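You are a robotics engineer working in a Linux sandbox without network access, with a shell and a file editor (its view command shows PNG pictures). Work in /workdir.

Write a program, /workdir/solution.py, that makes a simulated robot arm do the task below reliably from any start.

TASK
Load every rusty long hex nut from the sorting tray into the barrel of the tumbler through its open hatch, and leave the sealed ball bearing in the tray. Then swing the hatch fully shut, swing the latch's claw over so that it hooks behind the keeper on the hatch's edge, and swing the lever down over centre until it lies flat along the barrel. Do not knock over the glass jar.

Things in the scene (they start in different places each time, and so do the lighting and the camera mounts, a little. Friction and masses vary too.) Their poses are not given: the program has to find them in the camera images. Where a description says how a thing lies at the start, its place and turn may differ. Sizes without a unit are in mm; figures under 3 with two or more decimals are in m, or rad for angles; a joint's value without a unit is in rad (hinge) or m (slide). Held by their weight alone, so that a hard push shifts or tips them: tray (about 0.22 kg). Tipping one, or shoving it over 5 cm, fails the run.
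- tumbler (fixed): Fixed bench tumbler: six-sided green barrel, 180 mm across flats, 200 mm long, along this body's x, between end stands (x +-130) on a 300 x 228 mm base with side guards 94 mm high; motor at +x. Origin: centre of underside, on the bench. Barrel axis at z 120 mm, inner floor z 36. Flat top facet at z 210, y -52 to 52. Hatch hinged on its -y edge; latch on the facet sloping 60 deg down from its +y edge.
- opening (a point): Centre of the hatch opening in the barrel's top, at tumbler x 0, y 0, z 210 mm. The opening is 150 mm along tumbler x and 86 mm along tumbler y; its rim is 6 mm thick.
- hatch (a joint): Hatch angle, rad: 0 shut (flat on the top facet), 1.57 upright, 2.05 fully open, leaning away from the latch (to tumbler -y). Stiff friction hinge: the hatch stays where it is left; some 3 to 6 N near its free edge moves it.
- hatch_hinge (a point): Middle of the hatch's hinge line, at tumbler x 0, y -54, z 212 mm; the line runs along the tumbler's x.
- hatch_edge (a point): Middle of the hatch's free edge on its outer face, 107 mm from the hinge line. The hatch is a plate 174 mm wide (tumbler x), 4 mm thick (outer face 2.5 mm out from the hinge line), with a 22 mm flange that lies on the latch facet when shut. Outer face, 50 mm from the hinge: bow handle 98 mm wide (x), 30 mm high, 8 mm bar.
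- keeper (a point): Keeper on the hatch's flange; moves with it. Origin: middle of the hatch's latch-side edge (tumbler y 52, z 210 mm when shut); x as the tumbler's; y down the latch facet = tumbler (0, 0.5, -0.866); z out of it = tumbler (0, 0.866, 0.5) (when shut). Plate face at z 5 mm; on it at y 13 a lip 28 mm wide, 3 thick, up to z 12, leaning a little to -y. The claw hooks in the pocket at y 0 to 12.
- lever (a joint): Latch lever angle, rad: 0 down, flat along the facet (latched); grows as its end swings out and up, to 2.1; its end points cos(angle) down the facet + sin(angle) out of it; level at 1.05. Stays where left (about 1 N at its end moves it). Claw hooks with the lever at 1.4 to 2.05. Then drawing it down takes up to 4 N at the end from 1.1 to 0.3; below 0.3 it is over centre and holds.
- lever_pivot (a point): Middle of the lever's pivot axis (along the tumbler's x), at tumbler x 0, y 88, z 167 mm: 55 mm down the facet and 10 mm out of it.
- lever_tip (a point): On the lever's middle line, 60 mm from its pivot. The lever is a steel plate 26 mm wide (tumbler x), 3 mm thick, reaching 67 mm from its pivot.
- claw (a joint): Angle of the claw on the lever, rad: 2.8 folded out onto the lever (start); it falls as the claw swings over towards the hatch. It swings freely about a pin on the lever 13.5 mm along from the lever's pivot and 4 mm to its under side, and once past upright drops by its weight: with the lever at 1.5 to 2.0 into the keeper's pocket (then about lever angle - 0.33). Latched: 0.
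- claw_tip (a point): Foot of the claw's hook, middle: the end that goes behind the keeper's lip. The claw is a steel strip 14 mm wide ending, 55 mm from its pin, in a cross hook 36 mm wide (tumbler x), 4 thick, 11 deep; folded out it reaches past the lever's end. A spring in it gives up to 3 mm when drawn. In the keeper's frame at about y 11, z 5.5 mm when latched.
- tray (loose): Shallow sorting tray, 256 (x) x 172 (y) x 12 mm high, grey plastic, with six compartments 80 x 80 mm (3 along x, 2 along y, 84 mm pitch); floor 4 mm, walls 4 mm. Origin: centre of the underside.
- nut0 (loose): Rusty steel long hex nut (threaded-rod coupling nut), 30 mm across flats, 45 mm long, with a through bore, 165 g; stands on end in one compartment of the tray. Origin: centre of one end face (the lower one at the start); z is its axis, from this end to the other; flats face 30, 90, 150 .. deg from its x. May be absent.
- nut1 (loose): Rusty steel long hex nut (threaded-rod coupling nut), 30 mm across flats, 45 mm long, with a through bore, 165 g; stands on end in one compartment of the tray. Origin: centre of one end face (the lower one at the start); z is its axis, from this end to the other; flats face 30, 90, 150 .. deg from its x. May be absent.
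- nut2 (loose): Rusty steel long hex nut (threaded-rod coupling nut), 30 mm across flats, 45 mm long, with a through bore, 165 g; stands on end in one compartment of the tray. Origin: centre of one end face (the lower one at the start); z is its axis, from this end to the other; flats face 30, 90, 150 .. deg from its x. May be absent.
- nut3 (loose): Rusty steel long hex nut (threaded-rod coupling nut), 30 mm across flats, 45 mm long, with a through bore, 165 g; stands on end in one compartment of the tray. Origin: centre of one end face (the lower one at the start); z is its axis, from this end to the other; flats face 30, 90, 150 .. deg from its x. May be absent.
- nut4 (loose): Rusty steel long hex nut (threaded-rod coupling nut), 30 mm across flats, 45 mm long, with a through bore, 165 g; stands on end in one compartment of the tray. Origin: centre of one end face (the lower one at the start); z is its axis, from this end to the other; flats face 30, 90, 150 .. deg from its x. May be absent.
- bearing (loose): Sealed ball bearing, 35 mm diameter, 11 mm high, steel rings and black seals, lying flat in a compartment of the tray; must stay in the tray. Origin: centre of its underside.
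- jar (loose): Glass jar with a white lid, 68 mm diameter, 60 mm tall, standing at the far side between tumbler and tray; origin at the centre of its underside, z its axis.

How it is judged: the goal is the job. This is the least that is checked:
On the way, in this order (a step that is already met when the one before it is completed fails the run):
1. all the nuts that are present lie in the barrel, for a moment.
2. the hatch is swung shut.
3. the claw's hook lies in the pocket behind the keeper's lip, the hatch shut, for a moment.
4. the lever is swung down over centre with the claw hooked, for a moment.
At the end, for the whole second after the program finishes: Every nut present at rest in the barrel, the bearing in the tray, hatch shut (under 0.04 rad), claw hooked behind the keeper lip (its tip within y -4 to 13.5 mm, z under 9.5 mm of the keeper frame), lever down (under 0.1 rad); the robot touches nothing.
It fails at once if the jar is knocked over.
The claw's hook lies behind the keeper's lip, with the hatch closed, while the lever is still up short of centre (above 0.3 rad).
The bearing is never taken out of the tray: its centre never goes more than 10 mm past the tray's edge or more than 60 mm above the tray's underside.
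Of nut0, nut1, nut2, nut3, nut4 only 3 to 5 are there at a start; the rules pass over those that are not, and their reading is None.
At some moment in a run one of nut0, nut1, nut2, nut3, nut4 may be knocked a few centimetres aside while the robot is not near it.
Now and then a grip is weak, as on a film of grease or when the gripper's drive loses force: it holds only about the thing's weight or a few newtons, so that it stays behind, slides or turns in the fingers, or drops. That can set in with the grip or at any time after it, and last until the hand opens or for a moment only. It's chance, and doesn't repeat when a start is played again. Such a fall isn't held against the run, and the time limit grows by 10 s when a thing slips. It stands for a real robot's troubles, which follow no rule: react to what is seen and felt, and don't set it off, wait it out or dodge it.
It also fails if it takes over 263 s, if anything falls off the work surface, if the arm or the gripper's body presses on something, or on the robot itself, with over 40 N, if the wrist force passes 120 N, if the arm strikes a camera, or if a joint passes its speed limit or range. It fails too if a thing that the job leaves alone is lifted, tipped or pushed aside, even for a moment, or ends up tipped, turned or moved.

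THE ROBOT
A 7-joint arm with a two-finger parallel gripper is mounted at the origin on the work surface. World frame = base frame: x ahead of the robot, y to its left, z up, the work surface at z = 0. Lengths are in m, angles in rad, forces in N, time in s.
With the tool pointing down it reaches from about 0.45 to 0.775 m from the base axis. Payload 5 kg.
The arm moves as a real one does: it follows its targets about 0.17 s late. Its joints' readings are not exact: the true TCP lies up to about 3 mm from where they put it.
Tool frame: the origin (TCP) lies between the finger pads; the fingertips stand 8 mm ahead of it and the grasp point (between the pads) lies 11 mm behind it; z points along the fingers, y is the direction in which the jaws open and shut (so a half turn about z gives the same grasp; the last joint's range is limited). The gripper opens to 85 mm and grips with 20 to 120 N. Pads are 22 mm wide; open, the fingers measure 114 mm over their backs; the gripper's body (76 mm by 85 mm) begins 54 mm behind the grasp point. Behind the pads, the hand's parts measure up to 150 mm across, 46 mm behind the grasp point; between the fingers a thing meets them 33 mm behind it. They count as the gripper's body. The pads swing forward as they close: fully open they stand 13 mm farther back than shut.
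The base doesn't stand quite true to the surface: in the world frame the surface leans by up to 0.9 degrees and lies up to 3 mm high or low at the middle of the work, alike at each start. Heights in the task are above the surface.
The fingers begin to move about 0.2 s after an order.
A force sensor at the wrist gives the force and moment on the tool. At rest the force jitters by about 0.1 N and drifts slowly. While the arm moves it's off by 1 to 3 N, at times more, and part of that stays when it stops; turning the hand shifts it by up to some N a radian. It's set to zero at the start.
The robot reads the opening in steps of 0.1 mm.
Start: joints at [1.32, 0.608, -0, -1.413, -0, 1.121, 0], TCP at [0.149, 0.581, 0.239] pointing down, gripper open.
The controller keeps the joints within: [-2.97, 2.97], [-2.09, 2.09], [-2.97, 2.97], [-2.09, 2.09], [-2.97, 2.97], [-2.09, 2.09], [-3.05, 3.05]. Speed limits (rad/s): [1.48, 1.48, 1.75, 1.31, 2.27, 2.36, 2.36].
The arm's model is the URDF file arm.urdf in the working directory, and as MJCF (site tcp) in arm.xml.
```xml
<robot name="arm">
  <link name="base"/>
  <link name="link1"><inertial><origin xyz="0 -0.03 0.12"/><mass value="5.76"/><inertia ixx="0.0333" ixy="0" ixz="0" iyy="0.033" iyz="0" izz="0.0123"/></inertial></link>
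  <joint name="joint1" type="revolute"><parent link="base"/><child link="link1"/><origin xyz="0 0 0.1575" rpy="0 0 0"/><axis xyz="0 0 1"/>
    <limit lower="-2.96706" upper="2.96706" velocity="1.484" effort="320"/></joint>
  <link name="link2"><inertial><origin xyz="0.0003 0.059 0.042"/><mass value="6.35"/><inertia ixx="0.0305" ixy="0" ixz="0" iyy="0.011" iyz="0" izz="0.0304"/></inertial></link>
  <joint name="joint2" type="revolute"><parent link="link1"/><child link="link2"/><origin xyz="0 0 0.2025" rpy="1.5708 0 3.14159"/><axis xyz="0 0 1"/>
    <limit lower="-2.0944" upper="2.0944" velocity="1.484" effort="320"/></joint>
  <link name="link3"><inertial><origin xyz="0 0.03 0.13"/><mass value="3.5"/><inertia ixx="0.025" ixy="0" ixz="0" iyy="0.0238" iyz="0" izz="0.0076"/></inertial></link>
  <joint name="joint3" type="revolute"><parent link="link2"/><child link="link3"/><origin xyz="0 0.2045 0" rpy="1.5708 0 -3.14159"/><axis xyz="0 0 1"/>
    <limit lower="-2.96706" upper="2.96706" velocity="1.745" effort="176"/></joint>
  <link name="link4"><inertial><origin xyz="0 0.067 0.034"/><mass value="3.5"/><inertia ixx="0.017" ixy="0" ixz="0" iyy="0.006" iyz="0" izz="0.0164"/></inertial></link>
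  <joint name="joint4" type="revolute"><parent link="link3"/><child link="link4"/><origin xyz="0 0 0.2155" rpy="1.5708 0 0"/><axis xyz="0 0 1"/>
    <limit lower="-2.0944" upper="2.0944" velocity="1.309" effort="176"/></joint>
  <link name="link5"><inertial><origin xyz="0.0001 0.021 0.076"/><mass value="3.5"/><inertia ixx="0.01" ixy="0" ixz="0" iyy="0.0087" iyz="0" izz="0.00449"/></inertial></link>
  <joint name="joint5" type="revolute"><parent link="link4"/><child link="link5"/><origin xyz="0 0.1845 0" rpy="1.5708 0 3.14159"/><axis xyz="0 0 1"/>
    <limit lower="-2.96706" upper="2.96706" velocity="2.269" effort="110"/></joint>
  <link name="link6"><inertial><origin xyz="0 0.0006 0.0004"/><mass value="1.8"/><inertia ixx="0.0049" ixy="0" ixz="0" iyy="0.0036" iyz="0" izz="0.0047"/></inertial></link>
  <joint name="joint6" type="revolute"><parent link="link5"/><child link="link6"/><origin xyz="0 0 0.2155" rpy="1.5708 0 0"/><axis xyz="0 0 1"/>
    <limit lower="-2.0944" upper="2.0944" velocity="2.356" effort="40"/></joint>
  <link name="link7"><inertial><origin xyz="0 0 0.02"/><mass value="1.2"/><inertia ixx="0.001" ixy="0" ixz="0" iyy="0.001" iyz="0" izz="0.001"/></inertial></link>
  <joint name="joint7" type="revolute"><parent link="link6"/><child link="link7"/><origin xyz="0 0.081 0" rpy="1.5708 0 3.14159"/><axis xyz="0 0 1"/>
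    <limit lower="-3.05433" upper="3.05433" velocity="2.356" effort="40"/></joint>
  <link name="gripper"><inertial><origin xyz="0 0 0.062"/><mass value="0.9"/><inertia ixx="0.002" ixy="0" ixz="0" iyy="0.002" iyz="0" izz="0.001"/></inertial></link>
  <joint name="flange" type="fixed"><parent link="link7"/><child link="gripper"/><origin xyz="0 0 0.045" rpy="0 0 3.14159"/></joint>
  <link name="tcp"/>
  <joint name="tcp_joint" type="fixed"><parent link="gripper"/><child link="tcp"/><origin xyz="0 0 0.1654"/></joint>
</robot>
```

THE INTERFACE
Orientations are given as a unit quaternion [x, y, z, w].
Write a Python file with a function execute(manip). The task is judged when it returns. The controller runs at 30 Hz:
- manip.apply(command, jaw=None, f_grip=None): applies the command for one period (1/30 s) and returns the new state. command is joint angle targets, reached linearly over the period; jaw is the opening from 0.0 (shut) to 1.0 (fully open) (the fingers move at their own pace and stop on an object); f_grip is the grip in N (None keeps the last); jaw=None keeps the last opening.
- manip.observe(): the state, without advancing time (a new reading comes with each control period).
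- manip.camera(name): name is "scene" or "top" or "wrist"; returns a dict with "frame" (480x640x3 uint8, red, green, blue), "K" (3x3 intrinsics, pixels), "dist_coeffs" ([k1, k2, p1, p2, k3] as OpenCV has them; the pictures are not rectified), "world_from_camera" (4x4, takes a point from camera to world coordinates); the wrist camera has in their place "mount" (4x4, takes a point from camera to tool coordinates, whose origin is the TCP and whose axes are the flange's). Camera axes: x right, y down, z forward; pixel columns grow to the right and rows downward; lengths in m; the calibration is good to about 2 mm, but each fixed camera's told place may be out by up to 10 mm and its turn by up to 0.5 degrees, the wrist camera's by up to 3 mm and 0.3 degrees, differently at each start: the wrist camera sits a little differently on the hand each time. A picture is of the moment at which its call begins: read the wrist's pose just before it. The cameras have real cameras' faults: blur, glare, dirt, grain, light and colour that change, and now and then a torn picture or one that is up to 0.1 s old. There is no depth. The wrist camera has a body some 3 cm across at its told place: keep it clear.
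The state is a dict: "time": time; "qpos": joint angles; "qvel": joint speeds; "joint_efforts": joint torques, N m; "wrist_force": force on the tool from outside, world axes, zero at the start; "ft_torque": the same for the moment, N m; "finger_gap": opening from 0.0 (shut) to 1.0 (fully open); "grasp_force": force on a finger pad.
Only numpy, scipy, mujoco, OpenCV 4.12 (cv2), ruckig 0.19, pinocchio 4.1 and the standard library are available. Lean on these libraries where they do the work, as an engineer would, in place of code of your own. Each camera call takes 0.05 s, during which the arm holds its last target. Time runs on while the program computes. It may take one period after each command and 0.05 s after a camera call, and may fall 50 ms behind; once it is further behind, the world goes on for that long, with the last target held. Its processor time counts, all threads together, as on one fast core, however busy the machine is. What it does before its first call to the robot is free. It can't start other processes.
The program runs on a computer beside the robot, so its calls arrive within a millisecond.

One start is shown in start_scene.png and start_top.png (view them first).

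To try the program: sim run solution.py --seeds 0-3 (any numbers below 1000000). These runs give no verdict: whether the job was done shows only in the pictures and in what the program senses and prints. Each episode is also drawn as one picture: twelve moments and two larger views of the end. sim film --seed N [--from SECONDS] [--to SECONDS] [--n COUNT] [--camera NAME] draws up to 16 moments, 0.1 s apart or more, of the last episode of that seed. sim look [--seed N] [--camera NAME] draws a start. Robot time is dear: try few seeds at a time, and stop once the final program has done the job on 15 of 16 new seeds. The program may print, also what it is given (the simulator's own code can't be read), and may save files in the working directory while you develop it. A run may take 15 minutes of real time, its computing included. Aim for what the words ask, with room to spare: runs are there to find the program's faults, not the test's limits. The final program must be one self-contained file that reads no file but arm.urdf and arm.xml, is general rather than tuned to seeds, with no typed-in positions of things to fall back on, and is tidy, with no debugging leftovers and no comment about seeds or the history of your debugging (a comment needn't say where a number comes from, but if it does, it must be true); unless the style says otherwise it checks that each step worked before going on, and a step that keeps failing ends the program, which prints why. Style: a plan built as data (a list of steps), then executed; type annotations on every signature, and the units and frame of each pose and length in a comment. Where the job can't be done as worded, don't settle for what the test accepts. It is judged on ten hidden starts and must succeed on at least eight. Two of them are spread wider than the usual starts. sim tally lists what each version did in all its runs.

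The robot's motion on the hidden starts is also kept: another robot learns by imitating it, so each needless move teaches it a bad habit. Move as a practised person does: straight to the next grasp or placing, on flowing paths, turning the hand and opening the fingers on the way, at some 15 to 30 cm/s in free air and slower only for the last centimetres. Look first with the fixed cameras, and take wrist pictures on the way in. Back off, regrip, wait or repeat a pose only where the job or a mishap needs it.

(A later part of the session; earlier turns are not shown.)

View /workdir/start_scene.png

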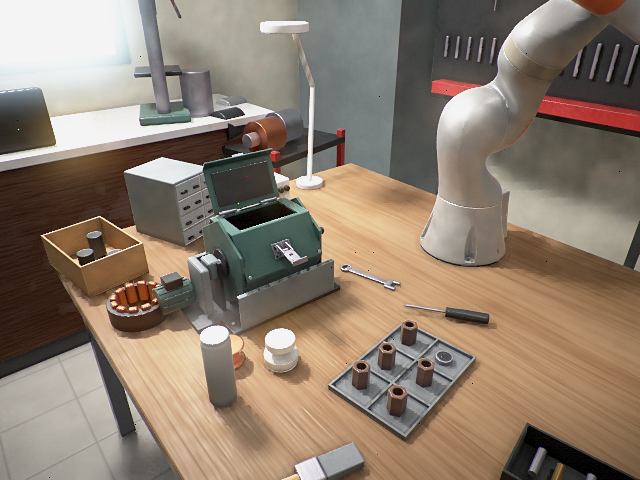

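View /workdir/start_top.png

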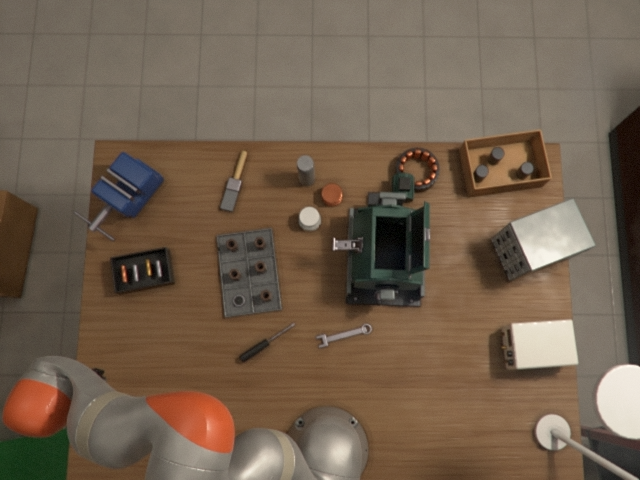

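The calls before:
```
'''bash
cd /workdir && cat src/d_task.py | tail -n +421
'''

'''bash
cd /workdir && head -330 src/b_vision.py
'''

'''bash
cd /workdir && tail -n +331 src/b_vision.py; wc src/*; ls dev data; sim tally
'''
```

```text
            robot.run(self.travel(pose) + 0.4)
            self.update_nuts(robot.look("wrist"), pose[:3], (0.24, 0.2))
            if not self.missing:
                return
        if y > 0.1:
            raise StepFailed("a nut is nowhere to be seen")
        print("The nut fell at the opening and is not on the bench, so it is taken to be in the barrel.")
        self.count_loaded()

    def load_nut(self) -> None:
        """Bring one nut from the bench into the barrel."""
        loaded = self.loaded
        if self.missing and not self.holding():
            self.search()
        if self.loaded == loaded and self.nuts and not self.holding():
            self.pick_nut()
        if self.holding():
            self.put_nut_in()

    def load_the_rest(self) -> None:
        """Check that no nut is left outside the barrel, and load any that is."""
        if not (self.nuts or self.outside):
            self.nuts = self.nuts_in_tray({name: self.robot.look(name) for name in self.trays})
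        while self.nuts or self.outside or self.holding():
            self.load_nut()

    # ---- hatch and latch

    def press_home(self, pose: Array, firm: float) -> Array | None:
        """Creep towards a pose beyond a hard stop until the force reaches `firm` (N).

        Returns where the TCP stopped (m, tumbler frame), or None if it met no stop.
        """
        robot = self.robot
        if not robot.run(robot.queue(pose, 0.012) + Robot.DELAY,
                         lambda: np.linalg.norm(robot.force) > firm):
            return None
        stop = to_inner(self.tumbler, robot.tool()[:3, 3])
        print(f"{robot.state['time']:.1f} press", robot.force, 1000 * stop)  #DBG
        robot.give_way(0.002, 0.07)
        return stop

    def shut_hatch(self) -> None:
        """Reach over the hatch and push it shut with the closed fingers."""
        robot, tip = self.robot, fingertip(0)

        def pushing(angle: float) -> Array:
            return self.touching(swung(HINGE, angle, 0.095, 0.0025), 0.0, PAD_HALF_WIDTH, tip)

        robot.run(robot.queue(backed(robot.goal, 0.09), FREE_SPEED) - 0.15)
        robot.jaw = 0.0
        for yz in ((-0.02, 0.358), (-0.115, 0.355), (-0.133, 0.325), (-0.125, 0.302)):
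            robot.queue(self.at(0.0, yz), FREE_SPEED)
        for angle in np.linspace(1.75, 0.1, 12):
            robot.queue(pushing(angle), 0.15 if angle > 0.2 else 0.08)
        robot.run(robot.queue(pushing(0.055), 0.05))
        stop = self.press_home(pushing(-0.1), 9.0)
        if stop is None:
            raise StepFailed("the hatch does not come to a stop")
        height = stop[2] - to_inner(self.tumbler, pushing(0.0)[:3])[2]
        if height > 0.007:
            raise StepFailed(f"the hatch stops {1000 * height:.0f} mm short of shut")
        self.tumbler = self.tumbler @ frame_at((0, 0, height))
        self.measure_latch(robot.look("wrist"), facet_outline(), 0.008)

    def find_lever(self) -> float:
        """Pass over the latch, place it sideways by a picture and read the lever's angle (rad)."""
        robot = self.robot
        robot.jaw = 0.0
        low = to_inner(self.tumbler, robot.goal[:3])[2] < RIM_Z
        robot.queue(backed(robot.goal, 0.06 if low else 0.022), 0.2)
        scene = robot.look("scene")
        robot.run(robot.queue(self.at(0.0, (0.14, 0.245), 0.4), 0.2) + 0.15)
        levers = np.arange(0, 2.1, 0.03)
        for hooked in (False, False, True):
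            wrist = robot.look("wrist")
            seen = fit_frame([(scene, facet_outline())], self.scene_tumbler, ON_BENCH[:5] + (1e-4,), (3, 2))
            scores = (0.7 * latch_scores(scene, seen, levers, hooked, 1.0)
                      + 0.3 * latch_scores(wrist, self.tumbler, levers, hooked, 2.5))
            lever = float(levers[scores.argmax()])
            print("lever", hooked, lever, scores.max())  #DBG
            if scores.max() > 0.3:
                self.measure_latch(wrist, np.vstack([facet_outline(), lever_outline(lever)]), 0.0)
                return lever
            robot.run(robot.clock + 0.25)
            scene = robot.look("scene")
        raise StepFailed("the cameras do not show the lever")

    def pull_lever_out(self, lever: float) -> None:
        """Pinch a lever that lies low (rad) by its sides and raise it to about level."""
        robot = self.robot

        def pinching(angle: float) -> Array:
            return self.touching(swung(LEVER_PIVOT, FACET_SLOPE + angle, 0.043, 0.001),
                                 0.85 - 0.6 * angle, 0.0, fingertip(STRADDLE_GAP) - 0.005)

        robot.jaw, robot.grip = 0.048, LIGHT_GRIP
        robot.queue(backed(pinching(lever), 0.045), 0.2)
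        robot.run(robot.queue(pinching(lever), 0.06) + 0.25)
        robot.jaw = 0.0
        robot.run(robot.clock + 0.6, lambda: robot.state["grasp_force"] > LIGHT_GRIP / 2)
        for angle in np.linspace(lever, 1.0, 7):
            robot.queue(pinching(angle), 0.06)
        robot.run(robot.arrival + 0.1)
        robot.jaw, robot.grip = 0.048, FIRM_GRIP
        robot.run(robot.clock + 1.0, lambda: robot.gap > 0.04)
        robot.run(robot.queue(backed(robot.goal, 0.04), 0.15) + 0.1)

    def hook_claw(self) -> None:
        """Raise the lever from below, then part the fingers round it and swing the claw over."""
        robot = self.robot

        def lifting(origin: Array, direction: float, radius: float, lean: float) -> Array:
            return self.touching(swung(origin, direction, radius), lean, -PAD_HALF_WIDTH, -0.003)

        lever = self.find_lever()
        if lever < LEVER_LOW:
            self.pull_lever_out(lever)
            lever = self.find_lever()
        if lever < LEVER_LOW:
            raise StepFailed("the lever stays too low to get a finger under it")
        below, raised = FACET_SLOPE + min(lever - 0.3, 1.3), FACET_SLOPE + LEVER_UP
        flat = float(np.interp(lever, (0.5, 0.9), (1.1, 0.85)))  # lean that fits under the hook
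        robot.queue(lifting(LEVER_PIVOT, min(FACET_SLOPE + lever + 0.25, 0.5), 0.105, flat - 0.2), 0.2)
        robot.queue(lifting(LEVER_PIVOT + (0.042, 0), below, 0.06, flat), 0.2)
        for direction, lean in zip(np.linspace(below, raised - 0.05, 8), np.linspace(flat, 0.6, 8)):
            robot.queue(lifting(LEVER_PIVOT, direction, 0.06, lean), PUSH_SPEED)
        robot.run(robot.arrival)
        robot.jaw = STRADDLE_GAP
        if not robot.run(robot.clock + 1.5, lambda: robot.gap > STRADDLE_GAP - 0.004):
            raise StepFailed("the fingers do not open")
        for direction, lean in zip(np.linspace(raised + 0.17, 1.92, 7), np.linspace(0.6, 0.1, 7)):
            robot.queue(lifting(claw_pin(LEVER_UP), direction, 0.057, lean), PUSH_SPEED)
        for _ in range(2):
            robot.run(max(robot.arrival + 0.4, robot.clock + 0.2))
            view, levers = robot.look("wrist"), np.arange(1.5, 2.06, 0.02)
            hooked, folded = (latch_scores(view, self.tumbler, levers, state, 2.5).max()
                              for state in (True, False))
            print("hooked", hooked, folded)  #DBG
            if hooked > max(folded, 0.3):
                return
        raise StepFailed("the claw has not dropped into the keeper's pocket")

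    def draw_lever(self) -> None:
        """Press the lever down over centre with the closed fingertips."""
        robot = self.robot

        def pressing(lever: float) -> Array:
            lean = float(np.interp(lever, (0, LEVER_UP), (0.6, 0.1)))
            corner = PAD_HALF_WIDTH * abs(np.sin(FACET_SLOPE + lever + lean))
            return self.touching(swung(LEVER_PIVOT, FACET_SLOPE + lever, 0.054, corner),
                                 lean, 0.0, fingertip(0))

        def angle_of(point: Array) -> float:
            y, z = point[1:] - LEVER_PIVOT
            return float(np.arctan2(z, y))

        flat = angle_of(to_inner(self.tumbler, pressing(0.0)[:3]))
        start = float(np.clip(angle_of(to_inner(self.tumbler, robot.goal[:3])) - flat, 0.2, LEVER_UP))
        robot.jaw = 0.0
        robot.queue(pressing(start + 0.2), 0.05)
        robot.run(robot.clock + 1.5, lambda: robot.gap < 0.02)
        for lever in np.linspace(start, 0.15, 12):
            robot.queue(pressing(lever), PUSH_SPEED)
        robot.run(robot.queue(pressing(0.08), 0.04))
        stop = self.press_home(pressing(-0.15), 11.0)
        print("flat", None if stop is None else angle_of(stop) - flat)  #DBG
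        if stop is None or angle_of(stop) - flat > 0.07:
            raise StepFailed("the lever does not come to lie flat on the barrel")

    def withdraw(self) -> None:
        """Take the hand away, opening it, and look whether the latch holds."""
        robot = self.robot
        if robot.jaw == 0:
            robot.run(robot.queue(self.at(0.0, (0.15, 0.165), 0.55), 0.15) - 0.1)
            robot.jaw = JAW_SPAN
            robot.queue(self.at(0.0, (0.11, 0.24), 0.3), 0.2)
        robot.run(max(robot.arrival + 0.6, robot.clock + 0.2))
        view = robot.look("wrist")
        eye = to_inner(self.tumbler, view.frame[:3, 3])
        latched, riding = (view.support(placed(self.tumbler, claw_outline(eye, 0.0, *claw)), 3.0)
                           for claw in ((0.0, 0.0025), (0.13, 0.0)))
        down = view.support(placed(self.tumbler, lever_outline(0.0)), 3.0)
        print("final", latched, riding, down)  #DBG
        if down < 0.3 or latched < max(riding, 0.3):
            raise StepFailed("the latch does not look fastened")


# ---------------------------------------------------------------- the plan

@dataclass(frozen=True)
class Step:
    name: str
    action: Callable[[], None]  # checks its own result and raises StepFailed if that is bad
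    tries: int


def build_plan(job: Job) -> list[Step]:
    """The steps for the bench as surveyed."""
    return [
        *(Step(f"load nut {n + 1}", job.load_nut, 5) for n in range(len(job.nuts))),
        Step("make sure that no nut is left", job.load_the_rest, 5),
        Step("shut the hatch", job.shut_hatch, 3),
        Step("hook the claw behind the keeper", job.hook_claw, 4),
        Step("draw the lever down", job.draw_lever, 3),
        Step("withdraw and check the latch", job.withdraw, 3),
    ]


def carry_out(plan: Sequence[Step]) -> bool:
    """Do the steps in order; returns False at the first one that fails all its tries."""
    for step in plan:
        for _ in range(step.tries):
            try:
                step.action()
                break
            except StepFailed as failure:
                print(f"{step.name}: {failure}")
        else:
            print(f"Stopped: could not {step.name} in {step.tries} tries.")
            return False
    return True


def execute(manip: Any) -> None:
    """Survey the bench, then build the plan and carry it out."""
    job = Job(Robot(manip))
    if carry_out([Step("survey the bench", job.survey, 4)]) and carry_out(build_plan(job)):
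        print(f"Done: {job.loaded} nuts loaded, hatch shut, latch fastened.")
```

```text
# ---------------------------------------------------------------- pictures

WARMTH = np.float32([1, 0, -1])  # on log colours: wood and rust against grey
REDNESS = np.float32([1, -2, 1])  # on log colours: rust against wood; green is negative


@dataclass
class View:
    """One picture and the camera that took it."""
    rgb: Array
    intrinsics: Array  # pixels
    distortion: Array
    frame: Array  # world from camera
    hidden: Array | None = None  # non-zero at the pixels that the hand covers

    @cached_property
    def log_rgb(self) -> Array:
        """Smoothed log colours, whose differences hardly depend on exposure or tint."""
        return cv2.log(cv2.GaussianBlur(self.rgb.astype(np.float32), (5, 5), 1.0) + 20)

    @cached_property
    def edge_floor(self) -> float:
        """Squared colour step over two pixels below which it is only grain or texture."""
        rows = self.log_rgb[::8]
        return 4 * float(np.median(((rows[:, 2::4] - rows[:, :-2:4]) ** 2).sum(-1))) + 0.002

    def project(self, points: Array) -> Array:
        """Pixel (column, row) of world points (m)."""
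        grid = np.float32(points).reshape(len(points), -1, 3)
        x, y, depth = cv2.split(cv2.transform(grid, np.linalg.inv(self.frame)[:3]))
        scale = 1 / np.maximum(depth, 1e-3)
        r2 = np.minimum((x * x + y * y) * scale * scale, 4)
        k1, k2, _, _, k3 = map(float, self.distortion)
        scale *= 1 + r2 * (k1 + r2 * (k2 + r2 * k3))
        pixels = cv2.transform(cv2.merge([x * scale, y * scale]), self.intrinsics[:2])
        return pixels.reshape(*points.shape[:-1], 2)

    def sample(self, points: Array) -> tuple[Array, Array]:
        """Log colours at a 2-D array of world points (m), and which of them are in sight."""
        pixels = self.project(points)
        hidden = np.zeros(self.rgb.shape[:2], np.uint8) if self.hidden is None else self.hidden
        seen = cv2.remap(hidden, pixels, None, cv2.INTER_NEAREST, borderValue=1) == 0
        return cv2.remap(self.log_rgb, pixels, None, cv2.INTER_LINEAR,
                         borderMode=cv2.BORDER_REPLICATE), seen

    def pixel_steps(self, edges: Array) -> tuple[Array, Array]:
        """World steps (m) that cross and that follow each edge by one pixel."""
        rays = edges[:, :3] - self.frame[:3, 3]
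        size = (rays @ self.frame[:3, 2:3]) / self.intrinsics[0, 0]
        across = unit(np.cross(rays, edges[:, 3:]))
        return across * size, np.cross(unit(rays), across) * size

    def edge_match(self, edges: Array, reach: float = 1.0) -> Array:
        """Per edge: near 1 if the picture has one within `reach` pixels, 0 if not, nan unseen."""
        across, along = self.pixel_steps(edges)
        colours, seen = self.sample(edges[:, None, :3]
                                    + reach * np.stack([across, -across, along, -along], 1))
        cross, follow = ((colours[:, ::2] - colours[:, 1::2]) ** 2).sum(-1).T
        return np.where(seen.all(1), (cross - follow) / (cross + follow + self.edge_floor), np.nan)

    def support(self, edges: Array, reach: float = 1.0) -> float:
        """Mean match of an outline (world); zero if less than half of it is in sight."""
        match = self.edge_match(edges, reach)
        return float(np.nanmean(match)) if np.isfinite(match).mean() > 0.5 else 0.0


class Plan:
    """A view redrawn onto the xy plane of a frame: rows run along its x, columns along its y."""

    def __init__(self, view: View, frame: Array, half: Vector, cell: float) -> None:
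        """`half` (x, y) is the reach from the frame's origin and `cell` a pixel's size (m)."""
        self.view, self.frame, self.cell = view, frame, cell
        self.middle = np.round(np.divide(half, cell)).astype(int)
        self.xy = cv2.merge(np.meshgrid(*(np.arange(-n, n + 1) * cell for n in self.middle),
                                        indexing="ij"))
        self.points = cv2.transform(self.xy, frame[:3, [0, 1, 3]])
        self.colours, self.seen = view.sample(self.points)
        self.warmth = self.colours @ WARMTH

    @cached_property
    def spectrum(self) -> Array:
        """Fourier transform of the edge directions (twice the normal's angle, as a phasor)."""
        gx = cv2.Sobel(self.colours, cv2.CV_32F, 0, 1, scale=0.25)
        gy = cv2.Sobel(self.colours, cv2.CV_32F, 1, 0, scale=0.25)
        xx, yy, xy = (cv2.transform(g, np.ones((1, 3))) for g in (gx * gx, gy * gy, gx * gy))
        weight = self.seen / (xx + yy + 2 * self.view.edge_floor)
        field = cv2.GaussianBlur(cv2.merge([(xx - yy) * weight, 2 * xy * weight]), (3, 3), 0.6)
        rows, columns = (cv2.getOptimalDFTSize(size + 16) - size for size in self.seen.shape)
        return cv2.dft(cv2.copyMakeBorder(field, 0, rows, 0, columns, cv2.BORDER_CONSTANT))

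    def outline_scores(self, edges: Array) -> Array:
        """Match of an outline (world, about the frame's origin) shifted to every pixel."""
        eye = to_inner(self.frame, self.view.frame[:3, 3])
        ends = to_inner(self.frame, np.stack([edges[:, :3], edges[:, :3] + 1e-3 * edges[:, 3:]]))
        ends = (eye + (ends - eye) * eye[2] / (eye[2] - ends[..., 2:]))[..., :2] / self.cell
        tx, ty = unit(ends[1] - ends[0]).T
        kernel = np.zeros_like(self.spectrum)
        cells = np.round(ends[0]).astype(int) % kernel.shape[:2]
        np.add.at(kernel, tuple(cells.T), np.c_[ty ** 2 - tx ** 2, -2 * tx * ty] / len(edges))
        product = cv2.mulSpectrums(self.spectrum, cv2.dft(kernel), 0, conjB=True)
        return cv2.idft(product, flags=cv2.DFT_SCALE)[:len(self.seen), :self.seen.shape[1], 0]


def peaks(scores: Array, spacing: int, least: float) -> list[tuple[int, int]]:
    """Pixels of the local maxima above `least`, best first."""
    found = np.argwhere((scores == ndimage.maximum_filter(scores, spacing)) & (scores > least))
    return sorted(map(tuple, found), key=lambda pixel: -scores[pixel])


def fit_frame(sightings: Sequence[tuple[View, Array]], guess: Array, slack: Vector,
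              reaches: Sequence[int] = (5, 3, 2)) -> Array:
    """Move a thing's frame until its edges (own frame) lie on those of the pictures.

    `slack` is the doubt in the guess, along (m) and about (rad) the world's axes, and
    `reaches` says how far to search across the edges in each round (pixels).
    """
    frame, moved, prior = guess.copy(), np.zeros(6), np.diag(1 / np.square(slack))
    for reach in reaches:
        rows, offsets, weights = [], [], []
        steps = np.arange(-reach - 2, reach + 3)
        for view, outline in sightings:
            edges = placed(frame, outline)
            across, _ = view.pixel_steps(edges)
            colours, seen = view.sample(edges[:, None, :3] + steps[:, None] * across[:, None])
            strength = np.linalg.norm(colours[:, 2:] - colours[:, :-2], axis=-1)
            best = 1 + (strength * np.exp(-0.3 * (steps[1:-1] / reach) ** 2))[:, 1:-1].argmax(1)
            left, top, right = (strength[np.arange(len(best)), best + k] for k in (-1, 0, 1))
            between = 0.5 * (right - left) / np.maximum(2 * top - left - right, 1e-6)
            per_metre = across / (across ** 2).sum(1, keepdims=True)
            rows.append(np.hstack([per_metre, np.cross(edges[:, :3] - frame[:3, 3], per_metre)]))
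            offsets.append(steps[best + 1] + between.clip(-0.5, 0.5))
            weights.append(seen.all(1) * (top >= np.maximum(left, right))
                           * top ** 2 / (top ** 2 + view.edge_floor))
        jacobian, offset, weight = map(np.concatenate, (rows, offsets, weights))
        change = np.zeros(6)
        for scale in np.geomspace(reach, 0.8, 5):
            weighted = jacobian.T * weight / (1 + ((offset - jacobian @ change) / scale) ** 2) ** 2
            change = np.linalg.solve(weighted @ jacobian + prior, weighted @ offset - prior @ moved)
        moved += change
        frame[:3, :3] = pin.exp3(change[3:]) @ frame[:3, :3]
        frame[:3, 3] += change[:3]
    return frame


def locate(view: View, outline: Array, guess: Array, height: float, half: Vector,
           slack: Vector) -> Array:
    """Search within a few cm of `guess` for an outline that lies near `height` (m, own frame)."""
    plan = Plan(view, guess @ frame_at((0, 0, height)), np.add(half, 0.04), 0.002)
    near = np.linalg.norm(plan.xy, axis=-1) < 0.04
    turned = [guess @ frame_at((0, 0, 0), (0, 0, turn)) for turn in np.arange(-2, 3) * 0.016]
    scores = np.array([plan.outline_scores(placed(frame, outline)) * near for frame in turned])
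    which, *pixel = np.unravel_index(scores.argmax(), scores.shape)
    start = frame_at(plan.points[tuple(pixel)] - plan.frame[:3, 3]) @ turned[which]
    ray = unit(plan.points[tuple(pixel)] - view.frame[:3, 3])
    fits = [fit_frame([(view, outline)], frame_at(depth * ray) @ start, slack, (3, 2, 2))
            for depth in np.array([-1.2, 0, 1.2]) * slack[2]]
    return max(fits, key=lambda frame: np.nansum(view.edge_match(placed(frame, outline))))


# ---------------------------------------------------------------- outlines

def pad_outline() -> Array:
    """The tips and inner edges of the fully open pads as the wrist camera sees them (tool)."""
    tip, parts = fingertip(JAW_SPAN), []
    for side in (-1, 1):
        y = side * 0.043
        parts += [line((-0.008, y, tip), (0.008, y, tip), 12),
                  line((0.0095, y, tip), (0.0095, y + side * 0.007, tip), 10),
                  line((-0.011, y, tip - 0.003), (-0.011, y, tip - 0.022), 10)]
    return np.vstack(parts)


def hand_mask(camera: View, gap: float, holding: bool) -> Array:
    """Pixels that the hand covers; `camera` is given in the tool frame and `gap` in m."""
    half, parts = gap / 2, [box_corners((-0.04, 0.018), (-0.06, 0.06), (-0.075, -0.08))]
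    for side in (-1, 1):
        parts += [box_corners((-0.012, 0.012), side * (half + np.array([-0.001, 0.011])),
                              (-0.04, fingertip(gap) + 0.001)),
                  box_corners((-0.008, 0.008), side * (half + np.array([0.004, 0.017])),
                              (-0.04, fingertip(gap) - 0.006)),
                  box_corners((-0.02, 0.016), side * np.array([half, 0.08]),
                              (-0.075, fingertip(gap) - 0.042))]
    if holding:
        parts.append(box_corners((-0.025, 0.025), (-half, half), (-0.03, 0.03)))
    mask = np.zeros(camera.rgb.shape[:2], np.uint8)
    for part in parts:
        cv2.fillConvexPoly(mask, cv2.convexHull(camera.project(part).astype(np.int32)), 1)
    return mask


def circle(radius: float, z: float, count: int) -> Array:
    """Edges round the z axis (m)."""
    turns = np.linspace(0, 2 * np.pi, count, endpoint=False)
    c, s = np.cos(turns), np.sin(turns)
    return np.c_[radius * c, radius * s, np.full(count, z), -s, c, np.zeros(count)]


def tray_outline() -> Array:
    """Both upper edges of every wall of the tray (tray frame)."""
    (x, y), z, parts = TRAY_HALF, TRAY_HEIGHT, []
    for face in (-0.002, 0.002):
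        for wall in np.arange(-1.5, 2) * TRAY_PITCH + face:
            parts.append(line((wall, -y, z), (wall, y, z), 14))
        for wall in np.arange(-1, 2) * TRAY_PITCH + face:
            parts.append(line((-x, wall, z), (x, wall, z), 21))
    return np.vstack(parts)


def opening_outline(eye: Array) -> Array:
    """The rim's upper edges, and the lower ones that show from `eye` (m, tumbler frame)."""
    (x, y), parts = OPENING_HALF, []
    for side in (-1, 1):
        for z in (RIM_Z, RIM_Z - 0.006):
            if z == RIM_Z or side * eye[0] < x:
                parts.append(line((side * x, -y, z), (side * x, y, z), 16))
            if z == RIM_Z or side * eye[1] < y:
                parts.append(line((-x, side * y, z), (x, side * y, z), 24))
    return np.vstack(parts)


def facet_outline() -> Array:
    """The latch facet's lower edge and the plate that carries the lever (tumbler frame)."""
    low = swung(KEEPER, FACET_SLOPE, 0.104)
    top, bottom = (swung(KEEPER, FACET_SLOPE, along, 0.0025) for along in (0.043, 0.077))
    parts = [line((-0.022, *top), (0.022, *top), 16)]
    for side in (-1, 1):
        parts += [line((side * 0.022, *top), (side * 0.022, *bottom), 14),
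                  line((side * 0.025, *low), (side * 0.09, *low), 10)]
    return np.vstack(parts)


def nut_outline(eye: Array, end_only: bool) -> Array:
    """A nut's edges that show from `eye` (m, nut frame), or only those of the nearer end."""
    corners = np.arange(7) * np.pi / 3
    ring = NUT_RADIUS * np.c_[np.cos(corners), np.sin(corners)]
    facing = unit(ring[:-1] + ring[1:]) @ eye[:2] > NUT_FLATS / 2
    near, parts = np.copysign(NUT_LENGTH / 2, eye[2]), []
    end_shows = abs(eye[2]) > NUT_LENGTH / 2
    for k in range(6):
        if end_shows or facing[k]:
            parts.append(line((*ring[k], near), (*ring[k + 1], near), 5))
        if facing[k] and not end_only:
            parts.append(line((*ring[k], -near), (*ring[k + 1], -near), 5))
        if (facing[k] or facing[k - 1]) and not end_only:
            parts.append(line((*ring[k], near), (*ring[k], -near),
                              5 if facing[k] and facing[k - 1] else 11))
    if abs(eye[2]) - NUT_LENGTH / 2 > 0.4 * np.linalg.norm(eye):
        parts.append(circle(NUT_BORE_RADIUS, near, 16))
    return np.vstack(parts)


def claw_pin(lever: float) -> Array:
    """The claw's pin (y, z; m, tumbler frame) at a lever angle (rad)."""
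    return swung(LEVER_PIVOT, FACET_SLOPE + lever, *CLAW_PIN)


def lever_outline(lever: float) -> Array:
    """The lever's sides and end (tumbler frame) at a lever angle (rad)."""
    root, bend, end = (swung(LEVER_PIVOT, FACET_SLOPE + lever, *point)
                       for point in ((0.02, 0.002), (0.06, 0.0), (0.067, 0.002)))
    return np.vstack([line((-0.013, *end), (0.013, *end), 10),
                      *(line((x, *root), (x, *bend), 12) for x in (-0.013, 0.013))])


def claw_outline(eye: Array, lever: float, claw: float, drawn: float = 0.0) -> Array:
    """The claw's strip and hook (tumbler frame), seen from `eye` (m, tumbler frame).

    `lever` and `claw` are joint angles (rad); `drawn` is how far the claw's spring gives (m).
    """
    pin_at, direction = claw_pin(lever), FACET_SLOPE + lever + np.pi - claw
    hook = np.array([swung(pin_at, direction, along + drawn, out) for along, out in HOOK_SECTION])
    bearing = np.arctan2(hook[:, 0] - eye[1], eye[2] - hook[:, 1])
    first, last = hook[bearing.argmin()], hook[bearing.argmax()]
    strip = [swung(pin_at, direction, along, -0.01) for along in (0.028, 0.052)]
    parts = [line((-0.018, *corner), (0.018, *corner), 14) for corner in (first, last)]
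    for side in (-1, 1):
        parts += [line((side * 0.018, *first), (side * 0.018, *last), 5),
                  line((side * 0.007, *strip[0]), (side * 0.007, *strip[1]), 8)]
    return np.vstack(parts)


def latch_scores(view: View, tumbler: Array, levers: Array, hooked: bool, reach: float) -> Array:
    """How well each lever angle (rad) fits, with the claw hooked or folded out on the lever."""
    eye = to_inner(tumbler, view.frame[:3, 3])
    outlines = [part for lever in levers for part in (
        lever_outline(lever), claw_outline(eye, lever, lever - 0.33 if hooked else CLAW_FOLDED))]
    match = view.edge_match(placed(tumbler, np.vstack(outlines)), reach)
    return np.nan_to_num(match).reshape(len(levers), -1).mean(1)


def tumbler_outline(view: View, tumbler: Array) -> Array:
    """The opening and the latch facet (tumbler frame) as they show in a view."""
    return np.vstack([opening_outline(to_inner(tumbler, view.frame[:3, 3])), facet_outline()])


# ---------------------------------------------------------------- finding things

def find_patch(plan: Plan, features: Sequence[Array],
               draw: Callable[[Array, Array], Sequence[Array]]) -> tuple[Array, float]:
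    """Frame and correlation of the best match between feature maps and their drawings.

    `draw` is given the distances |x| and |y| (m) from the middle of the thing sought.
    """
    reach = round(0.16 / plan.cell)
    x, y = (np.indices((2 * reach + 1,) * 2) - reach) * plan.cell

    def best_of(yaws: Array, rows: slice, columns: slice) -> tuple[float, float, int, int]:
        results = []
        for yaw in yaws:
            c, s = np.cos(yaw), np.sin(yaw)
            drawings = draw(abs(c * x + s * y), abs(c * y - s * x))
            scores = sum(cv2.matchTemplate(feature[rows, columns], np.float32(drawing),
                                           cv2.TM_CCOEFF_NORMED)
                         for feature, drawing in zip(features, drawings)) / len(features)
            _, score, _, (column, row) = cv2.minMaxLoc(scores)
            results.append((score, yaw, rows.start + row, columns.start + column))
        return max(results)

    _, yaw, row, column = best_of(np.arange(-6, 6) * np.pi / 12, slice(0, None), slice(0, None))
    score, yaw, row, column = best_of(yaw + np.arange(-6, 7) * 0.03, *(
        slice(max(first - 5, 0), first + 2 * reach + 6) for first in (row, column)))
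    return frame_at((*plan.points[row + reach, column + reach, :2], 0), (0, 0, yaw)), score


def bench_plan(view: View, height: float) -> Plan:
    """Everything in front of the robot, at `height` (m, world)."""
    return Plan(view, frame_at((0.55, 0, height)), (0.4, 0.75), 0.005)


def find_tray(top: View) -> Array:
```

```text
    """The tray's frame: a grey oblong on the warm wood."""
    def draw(x: Array, y: Array) -> list[Array]:
        outside = np.maximum(x - TRAY_HALF[0], y - TRAY_HALF[1])
        return [np.clip(outside / 0.005, -0.5, 0.5)]

    plan = bench_plan(top, TRAY_HEIGHT)
    green = np.maximum(-plan.colours @ REDNESS, 0)
    frame, score = find_patch(plan, [plan.warmth + green], draw)
    if score < 0.45:
        raise StepFailed("the top camera shows no tray")
    return frame


def find_tumbler(top: View, tray: Array) -> Array:
    """The tumbler's frame: a dark opening in a green barrel, with its latch towards the tray."""
    def draw(x: Array, y: Array) -> list[Array]:
        outside = np.maximum(x - OPENING_HALF[0], y - OPENING_HALF[1])
        opening = np.clip(0.5 - outside / 0.005, 0, 1)
        return [((x < 0.1) & (y < 0.1)) - opening, -opening]

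    plan = bench_plan(top, RIM_Z)
    red, green, blue = cv2.split(plan.colours)
    frame, score = find_patch(plan, [np.clip(green - red, 0, 0.3), green], draw)
    if score < 0.35:
        raise StepFailed("the top camera shows no open tumbler")
    if to_inner(frame, tray[:3, 3])[1] < 0:
        frame = frame @ frame_at((0, 0, 0), (0, 0, np.pi))
    return fit_frame([(top, opening_outline(to_inner(frame, top.frame[:3, 3])))], frame,
                     (0.01, 0.01, 1e-4, 1e-4, 1e-4, 0.1), (3, 2, 2))


def find_jar(top: View, tumbler: Array, tray: Array) -> Array:
    """Middle of the jar's lid (m, world): the whitest disc between the tumbler and the tray."""
    plan = Plan(top, frame_at((tumbler[:3, 3] + tray[:3, 3]) / 2 + [0, 0, JAR_HEIGHT]),
                (0.25, 0.17), 0.004)
    lid = cv2.erode(plan.colours[..., 2], cv2.getStructuringElement(cv2.MORPH_ELLIPSE, (11, 11)))
    return plan.points[np.unravel_index(cv2.blur(lid, (3, 3)).argmax(), lid.shape)]


def over_tray(tray: Array, point: Array) -> bool:
    """Whether a world point (m) lies within the tray's outline."""
    return bool((np.abs(to_inner(tray, point)[:2]) < TRAY_HALF).all())


def tray_and_wood(view: View, tray: Array) -> tuple[float, float]:
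    """Warmth (log of red over blue) of the tray and of the wood around it; nan if unseen."""
    plan = Plan(view, tray, np.add(TRAY_HALF, 0.08), 0.008)
    outside = (np.abs(plan.xy) - TRAY_HALF).max(-1)
    parts = [plan.warmth[plan.seen & part] for part in (outside < -0.01, outside > 0.015)]
    grey, wood = (float(np.median(part)) if part.size > 30 else np.nan for part in parts)
    return grey, wood


def find_rust(sightings: Sequence[tuple[View, Array]]) -> list[Array]:
    """Nuts in the tray (x, y; m, tray frame): warm spots on its grey in the fixed cameras.

    Each view comes with the tray's frame as that camera has it.
    """
    rust, weight = 0.0, 1e-6
    for view, tray in sightings:
        grey, wood = tray_and_wood(view, tray)
        eye = to_inner(tray, view.frame[:3, 3])
        for height in (0.012, 0.024, 0.036):
            plan = Plan(view, tray @ frame_at((0, 0, height)), TRAY_HALF, 0.003)
            behind = eye[:2] + (plan.xy - eye[:2]) * (eye[2] - TRAY_HEIGHT) / (eye[2] - height)
            on_tray = (np.abs(behind) < np.subtract(TRAY_HALF, 0.006)).all(-1) * 1.0
            warm = np.clip((plan.warmth - grey) / (wood - grey), -0.2, 1)
            rust += cv2.GaussianBlur(warm * on_tray, (0, 0), 2)
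            weight += cv2.GaussianBlur(on_tray, (0, 0), 2)
    inside = (np.abs(plan.xy) < np.subtract(TRAY_HALF, 0.016)).all(-1)
    return [plan.xy[pixel] for pixel in peaks(rust / weight * inside, 21, 0.25)]


@dataclass(eq=False)
class Nut:
    frame: Array  # origin at its centre, z along its axis, x through a corner
    standing: bool = True
    support: float = 0.0  # how well its outline matched a wrist picture; zero until it has

    @property
    def centre(self) -> Array:
        """m, world."""
        return self.frame[:3, 3]

    def distance(self, point: Array) -> float:
        """Level distance (m) from its centre to a world point."""
        return float(np.linalg.norm((self.centre - point)[:2]))


def rust_image(view: View, tray: Array, strict: bool) -> Array:
    """From 0 to 1 at each pixel: warmer than the tray and, if `strict`, redder than the wood."""
    colours = view.log_rgb[::8, ::8][view.hidden[::8, ::8] == 0]
    warmth = colours @ WARMTH
    wood = np.median(colours[warmth >= np.percentile(warmth, 75)], 0)
    grey, _ = tray_and_wood(view, tray)
    contrast = max(wood @ WARMTH - grey, 0.2) if np.isfinite(grey) else 0.4
    warmth, redness = cv2.split(cv2.transform(view.log_rgb - wood, np.stack([WARMTH, REDNESS])))
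    rust = np.float32((warmth > -0.75 * contrast) & (view.hidden == 0))
    if strict:
        rust *= np.clip(cv2.GaussianBlur(redness, (0, 0), 2) / 0.06 - 0.3, 0, 1)
        rust *= warmth < 0.3  # copper and orange paint are warmer still
    return rust


def match_nuts(view: View, rust: Array, floor: Array, half: Vector, standing: bool,
               spacing: int) -> list[Array]:
    """Rough nut frames, best first and `spacing` cells apart, within `half` (m) of frame `floor`."""
    if standing:
        height, turns = NUT_LENGTH, np.arange(5) * np.pi / 15
        posture = frame_at((0, 0, -NUT_LENGTH / 2))
    else:
        height, turns = NUT_FLATS / 2, np.arange(24) * np.pi / 24
        posture = frame_at((0, 0, 0), (np.pi / 2, 0, 0))
    plan = Plan(view, floor @ frame_at((0, 0, height)), half, 0.00125)
    frames = [plan.frame @ frame_at((0, 0, 0), (0, 0, turn)) @ posture for turn in turns]
    scores = np.array([plan.outline_scores(placed(frame, nut_outline(
        to_inner(frame, view.frame[:3, 3]), standing))) for frame in frames])
    rusty = cv2.blur(cv2.remap(rust, view.project(plan.points), None, cv2.INTER_LINEAR), (21, 21))
    weight = rusty > 0.25 if standing else rusty
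    return [frame_at(plan.points[pixel] - plan.frame[:3, 3]) @ frames[scores[:, *pixel].argmax()]
            for pixel in peaks(scores.max(0) * weight, spacing, 0.2 if standing else 0.08)]


def rust_contrast(view: View, rust: Array, frame: Array) -> float:
    """How much rustier a picture is inside a nut's silhouette than just around it."""
    corners = np.array([(NUT_RADIUS * np.cos(turn), NUT_RADIUS * np.sin(turn), end * NUT_LENGTH / 2)
                        for turn in np.arange(6) * np.pi / 3 for end in (-1, 1)])
    zones = np.zeros(rust.shape, np.uint8)
    for zone, scale in ((1, 1.4), (0, 1.05), (2, 0.95)):
        hull = cv2.convexHull(view.project(to_outer(frame, corners * scale)).astype(np.int32))
        cv2.fillConvexPoly(zones, hull, zone)
    around, inside = (cv2.mean(rust, np.uint8(zones == zone))[0] for zone in (1, 2))
    return inside - around


def find_nuts(view: View, tray: Array, about: Array, half: Vector, standing: bool) -> list[Nut]:
    """Standing or lying nuts in a wrist view, within `half` (m, tray x and y) of `about` (world)."""
    def floor_at(point: Array) -> Array:
        return tray @ frame_at((*to_inner(tray, point)[:2], TRAY_FLOOR))

    rust, eye, nuts = rust_image(view, tray, not standing), view.frame[:3, 3], []
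    if standing:
        rough = match_nuts(view, rust, floor_at(about), half, True, 17)[:8]
        slack = (0.005, 0.005, 0.001, 0.02, 0.02, 0.2)
    else:  # its outline changes with the line of sight, so match again at each place
        rough = [frame for first in match_nuts(view, rust, floor_at(about), half, False, 33)[:6]
                 for frame in match_nuts(view, rust, floor_at(first[:3, 3]), (0.05, 0.05), False, 5)[:3]]
        slack = (0.005, 0.005, 0.002, 0.1, 0.1, 0.2)
    for frame in rough:
        on_bench = not over_tray(tray, frame[:3, 3])
        if on_bench:
            frame = frame_at((frame[:3, 3] - eye) * TRAY_FLOOR / (eye[2] - frame[2, 3])) @ frame
        outline = nut_outline(to_inner(frame, eye), standing)
        frame = fit_frame([(view, outline)], frame, slack, (4, 3, 2))
        support = view.support(placed(frame, outline))
        if support > 0.3 and (on_bench or not standing):
            strict = rust_image(view, tray, True) if standing else rust
            support = 0.6 * support + 0.4 * rust_contrast(view, strict, frame)
        nuts.append(Nut(frame, standing, support))
    return nuts


def find_newcomers(before: View, now: View, tray: Array) -> list[tuple[float, Array]]:
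    """Nut-sized patches that have turned dark and warm: strength and place (m, tray frame)."""
    old, new = (Plan(view, tray @ frame_at((0, 0, 0.02)), (0.35, 0.5), 0.004) for view in (before, now))
    grey, wood = tray_and_wood(before, tray)
    warm = cv2.GaussianBlur(new.warmth, (0, 0), 1.5) > (grey + wood) / 2
    darker = cv2.GaussianBlur(old.colours[..., 1] - new.colours[..., 1], (0, 0), 1.2)
    wide = cv2.getStructuringElement(cv2.MORPH_ELLIPSE, (17, 17))
    patches = cv2.erode(cv2.morphologyEx(darker, cv2.MORPH_TOPHAT, wide) * warm, np.ones((4, 4)))
    return [(float(patches[pixel]), np.r_[new.xy[pixel], 0]) for pixel in peaks(patches * new.seen, 15, 0.15)]


def distinct(candidates: Sequence[Nut]) -> list[Nut]:
    """The well-matched candidates, leaving out any that would overlap a better one."""
    nuts: list[Nut] = []
    for nut in sorted(candidates, key=lambda candidate: -candidate.support):
        if nut.support > 0.52 and all(
                nut.distance(other.centre) > 0.028 for other in nuts):
            nuts.append(nut)
    return nuts


  121   686  4636 src/a_head.py
  513  3405 26848 src/b_vision.py
  154   814  7232 src/c_arm.py
  649  3846 34128 src/d_task.py
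 1437  8751 72844 total
data:
p0_178660.pkl
p0_178662.pkl
p1.pkl
r_21916284.pkl
r_21929885.pkl
r_21953811.pkl
r_21971554.pkl
r_21976236.pkl
r_21990026.pkl
r_22008074.pkl
r_22008566.pkl
r_22010605.pkl
r_22011061.pkl
r_22035643.pkl
r_22044220.pkl
r_22077293.pkl
r_22117224.pkl
r_22130325.pkl
r_22160310.pkl
r_22170556.pkl
r_22189723.pkl
s_218278371.pkl
s_218278540.pkl
s_218278979.pkl
s_218278992.pkl
s_218300554.pkl
s_218302180.pkl
s_218302560.pkl
s_218305228.pkl
s_218317764.pkl
s_218323634.pkl
s_218323955.pkl
s_218324610.pkl
s_218331778.pkl
s_218337765.pkl

dev:
build.sh
drops.txt
ed.py
full.py
inject.py
lib0.py
log.py
lowlever.py
p0.py
p1.py
p2.py
rec.py
run.py
run_drop.py
run_low.py
sel.py
sheet.py
t1.py
versions 1-2: 3 runs
version 3, dev/p2.py: 14 runs, on seeds 2-15; peak wrist force 0 N, highest fall 0 mm, largest shift of a thing to be left alone 0 mm
version 4, dev/run.py: 1 runs, on seeds 0; peak wrist force 15 N, highest fall 0 mm, largest shift of a thing to be left alone 0 mm
version 5, dev/run.py: 1 runs, on seeds 0; peak wrist force 24 N, highest fall 106 mm, largest shift of a thing to be left alone 0 mm
version 6, dev/run.py: 1 runs, on seeds 1; peak wrist force 16 N, highest fall 92 mm, largest shift of a thing to be left alone 0 mm
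version 7, dev/run.py: 2 runs, on seeds 1-2; peak wrist force 46 N, highest fall 96 mm, largest shift of a thing to be left alone 0 mm
version 8, dev/run.py: 1 runs, on seeds 1; peak wrist force 28 N, highest fall 96 mm, largest shift of a thing to be left alone 0 mm
version 9, dev/run.py: 4 runs, on seeds 3-6; peak wrist force 29 N, highest fall 98 mm, largest shift of a thing to be left alone 0 mm
version 10, dev/run_drop.py: 2 runs, on seeds 7-8; peak wrist force 50 N, highest fall 178 mm, largest shift of a thing to be left alone 0 mm
version 11, dev/run_low.py: 1 runs, on seeds 9; peak wrist force 28 N, highest fall 0 mm, largest shift of a thing to be left alone 0 mm
version 12, dev/run_drop.py: 2 runs, on seeds 8-9; peak wrist force 24 N, highest fall 153 mm, largest shift of a thing to be left alone 0 mm
version 13, dev/run_drop.py: 2 runs, on seeds 10-11; peak wrist force 57 N, highest fall 208 mm, largest shift of a thing to be left alone 0 mm
version 14, dev/run.py: 1 runs, on seeds 2; peak wrist force 20 N, highest fall 96 mm, largest shift of a thing to be left alone 0 mm
The program as it stands hasn't run.
```

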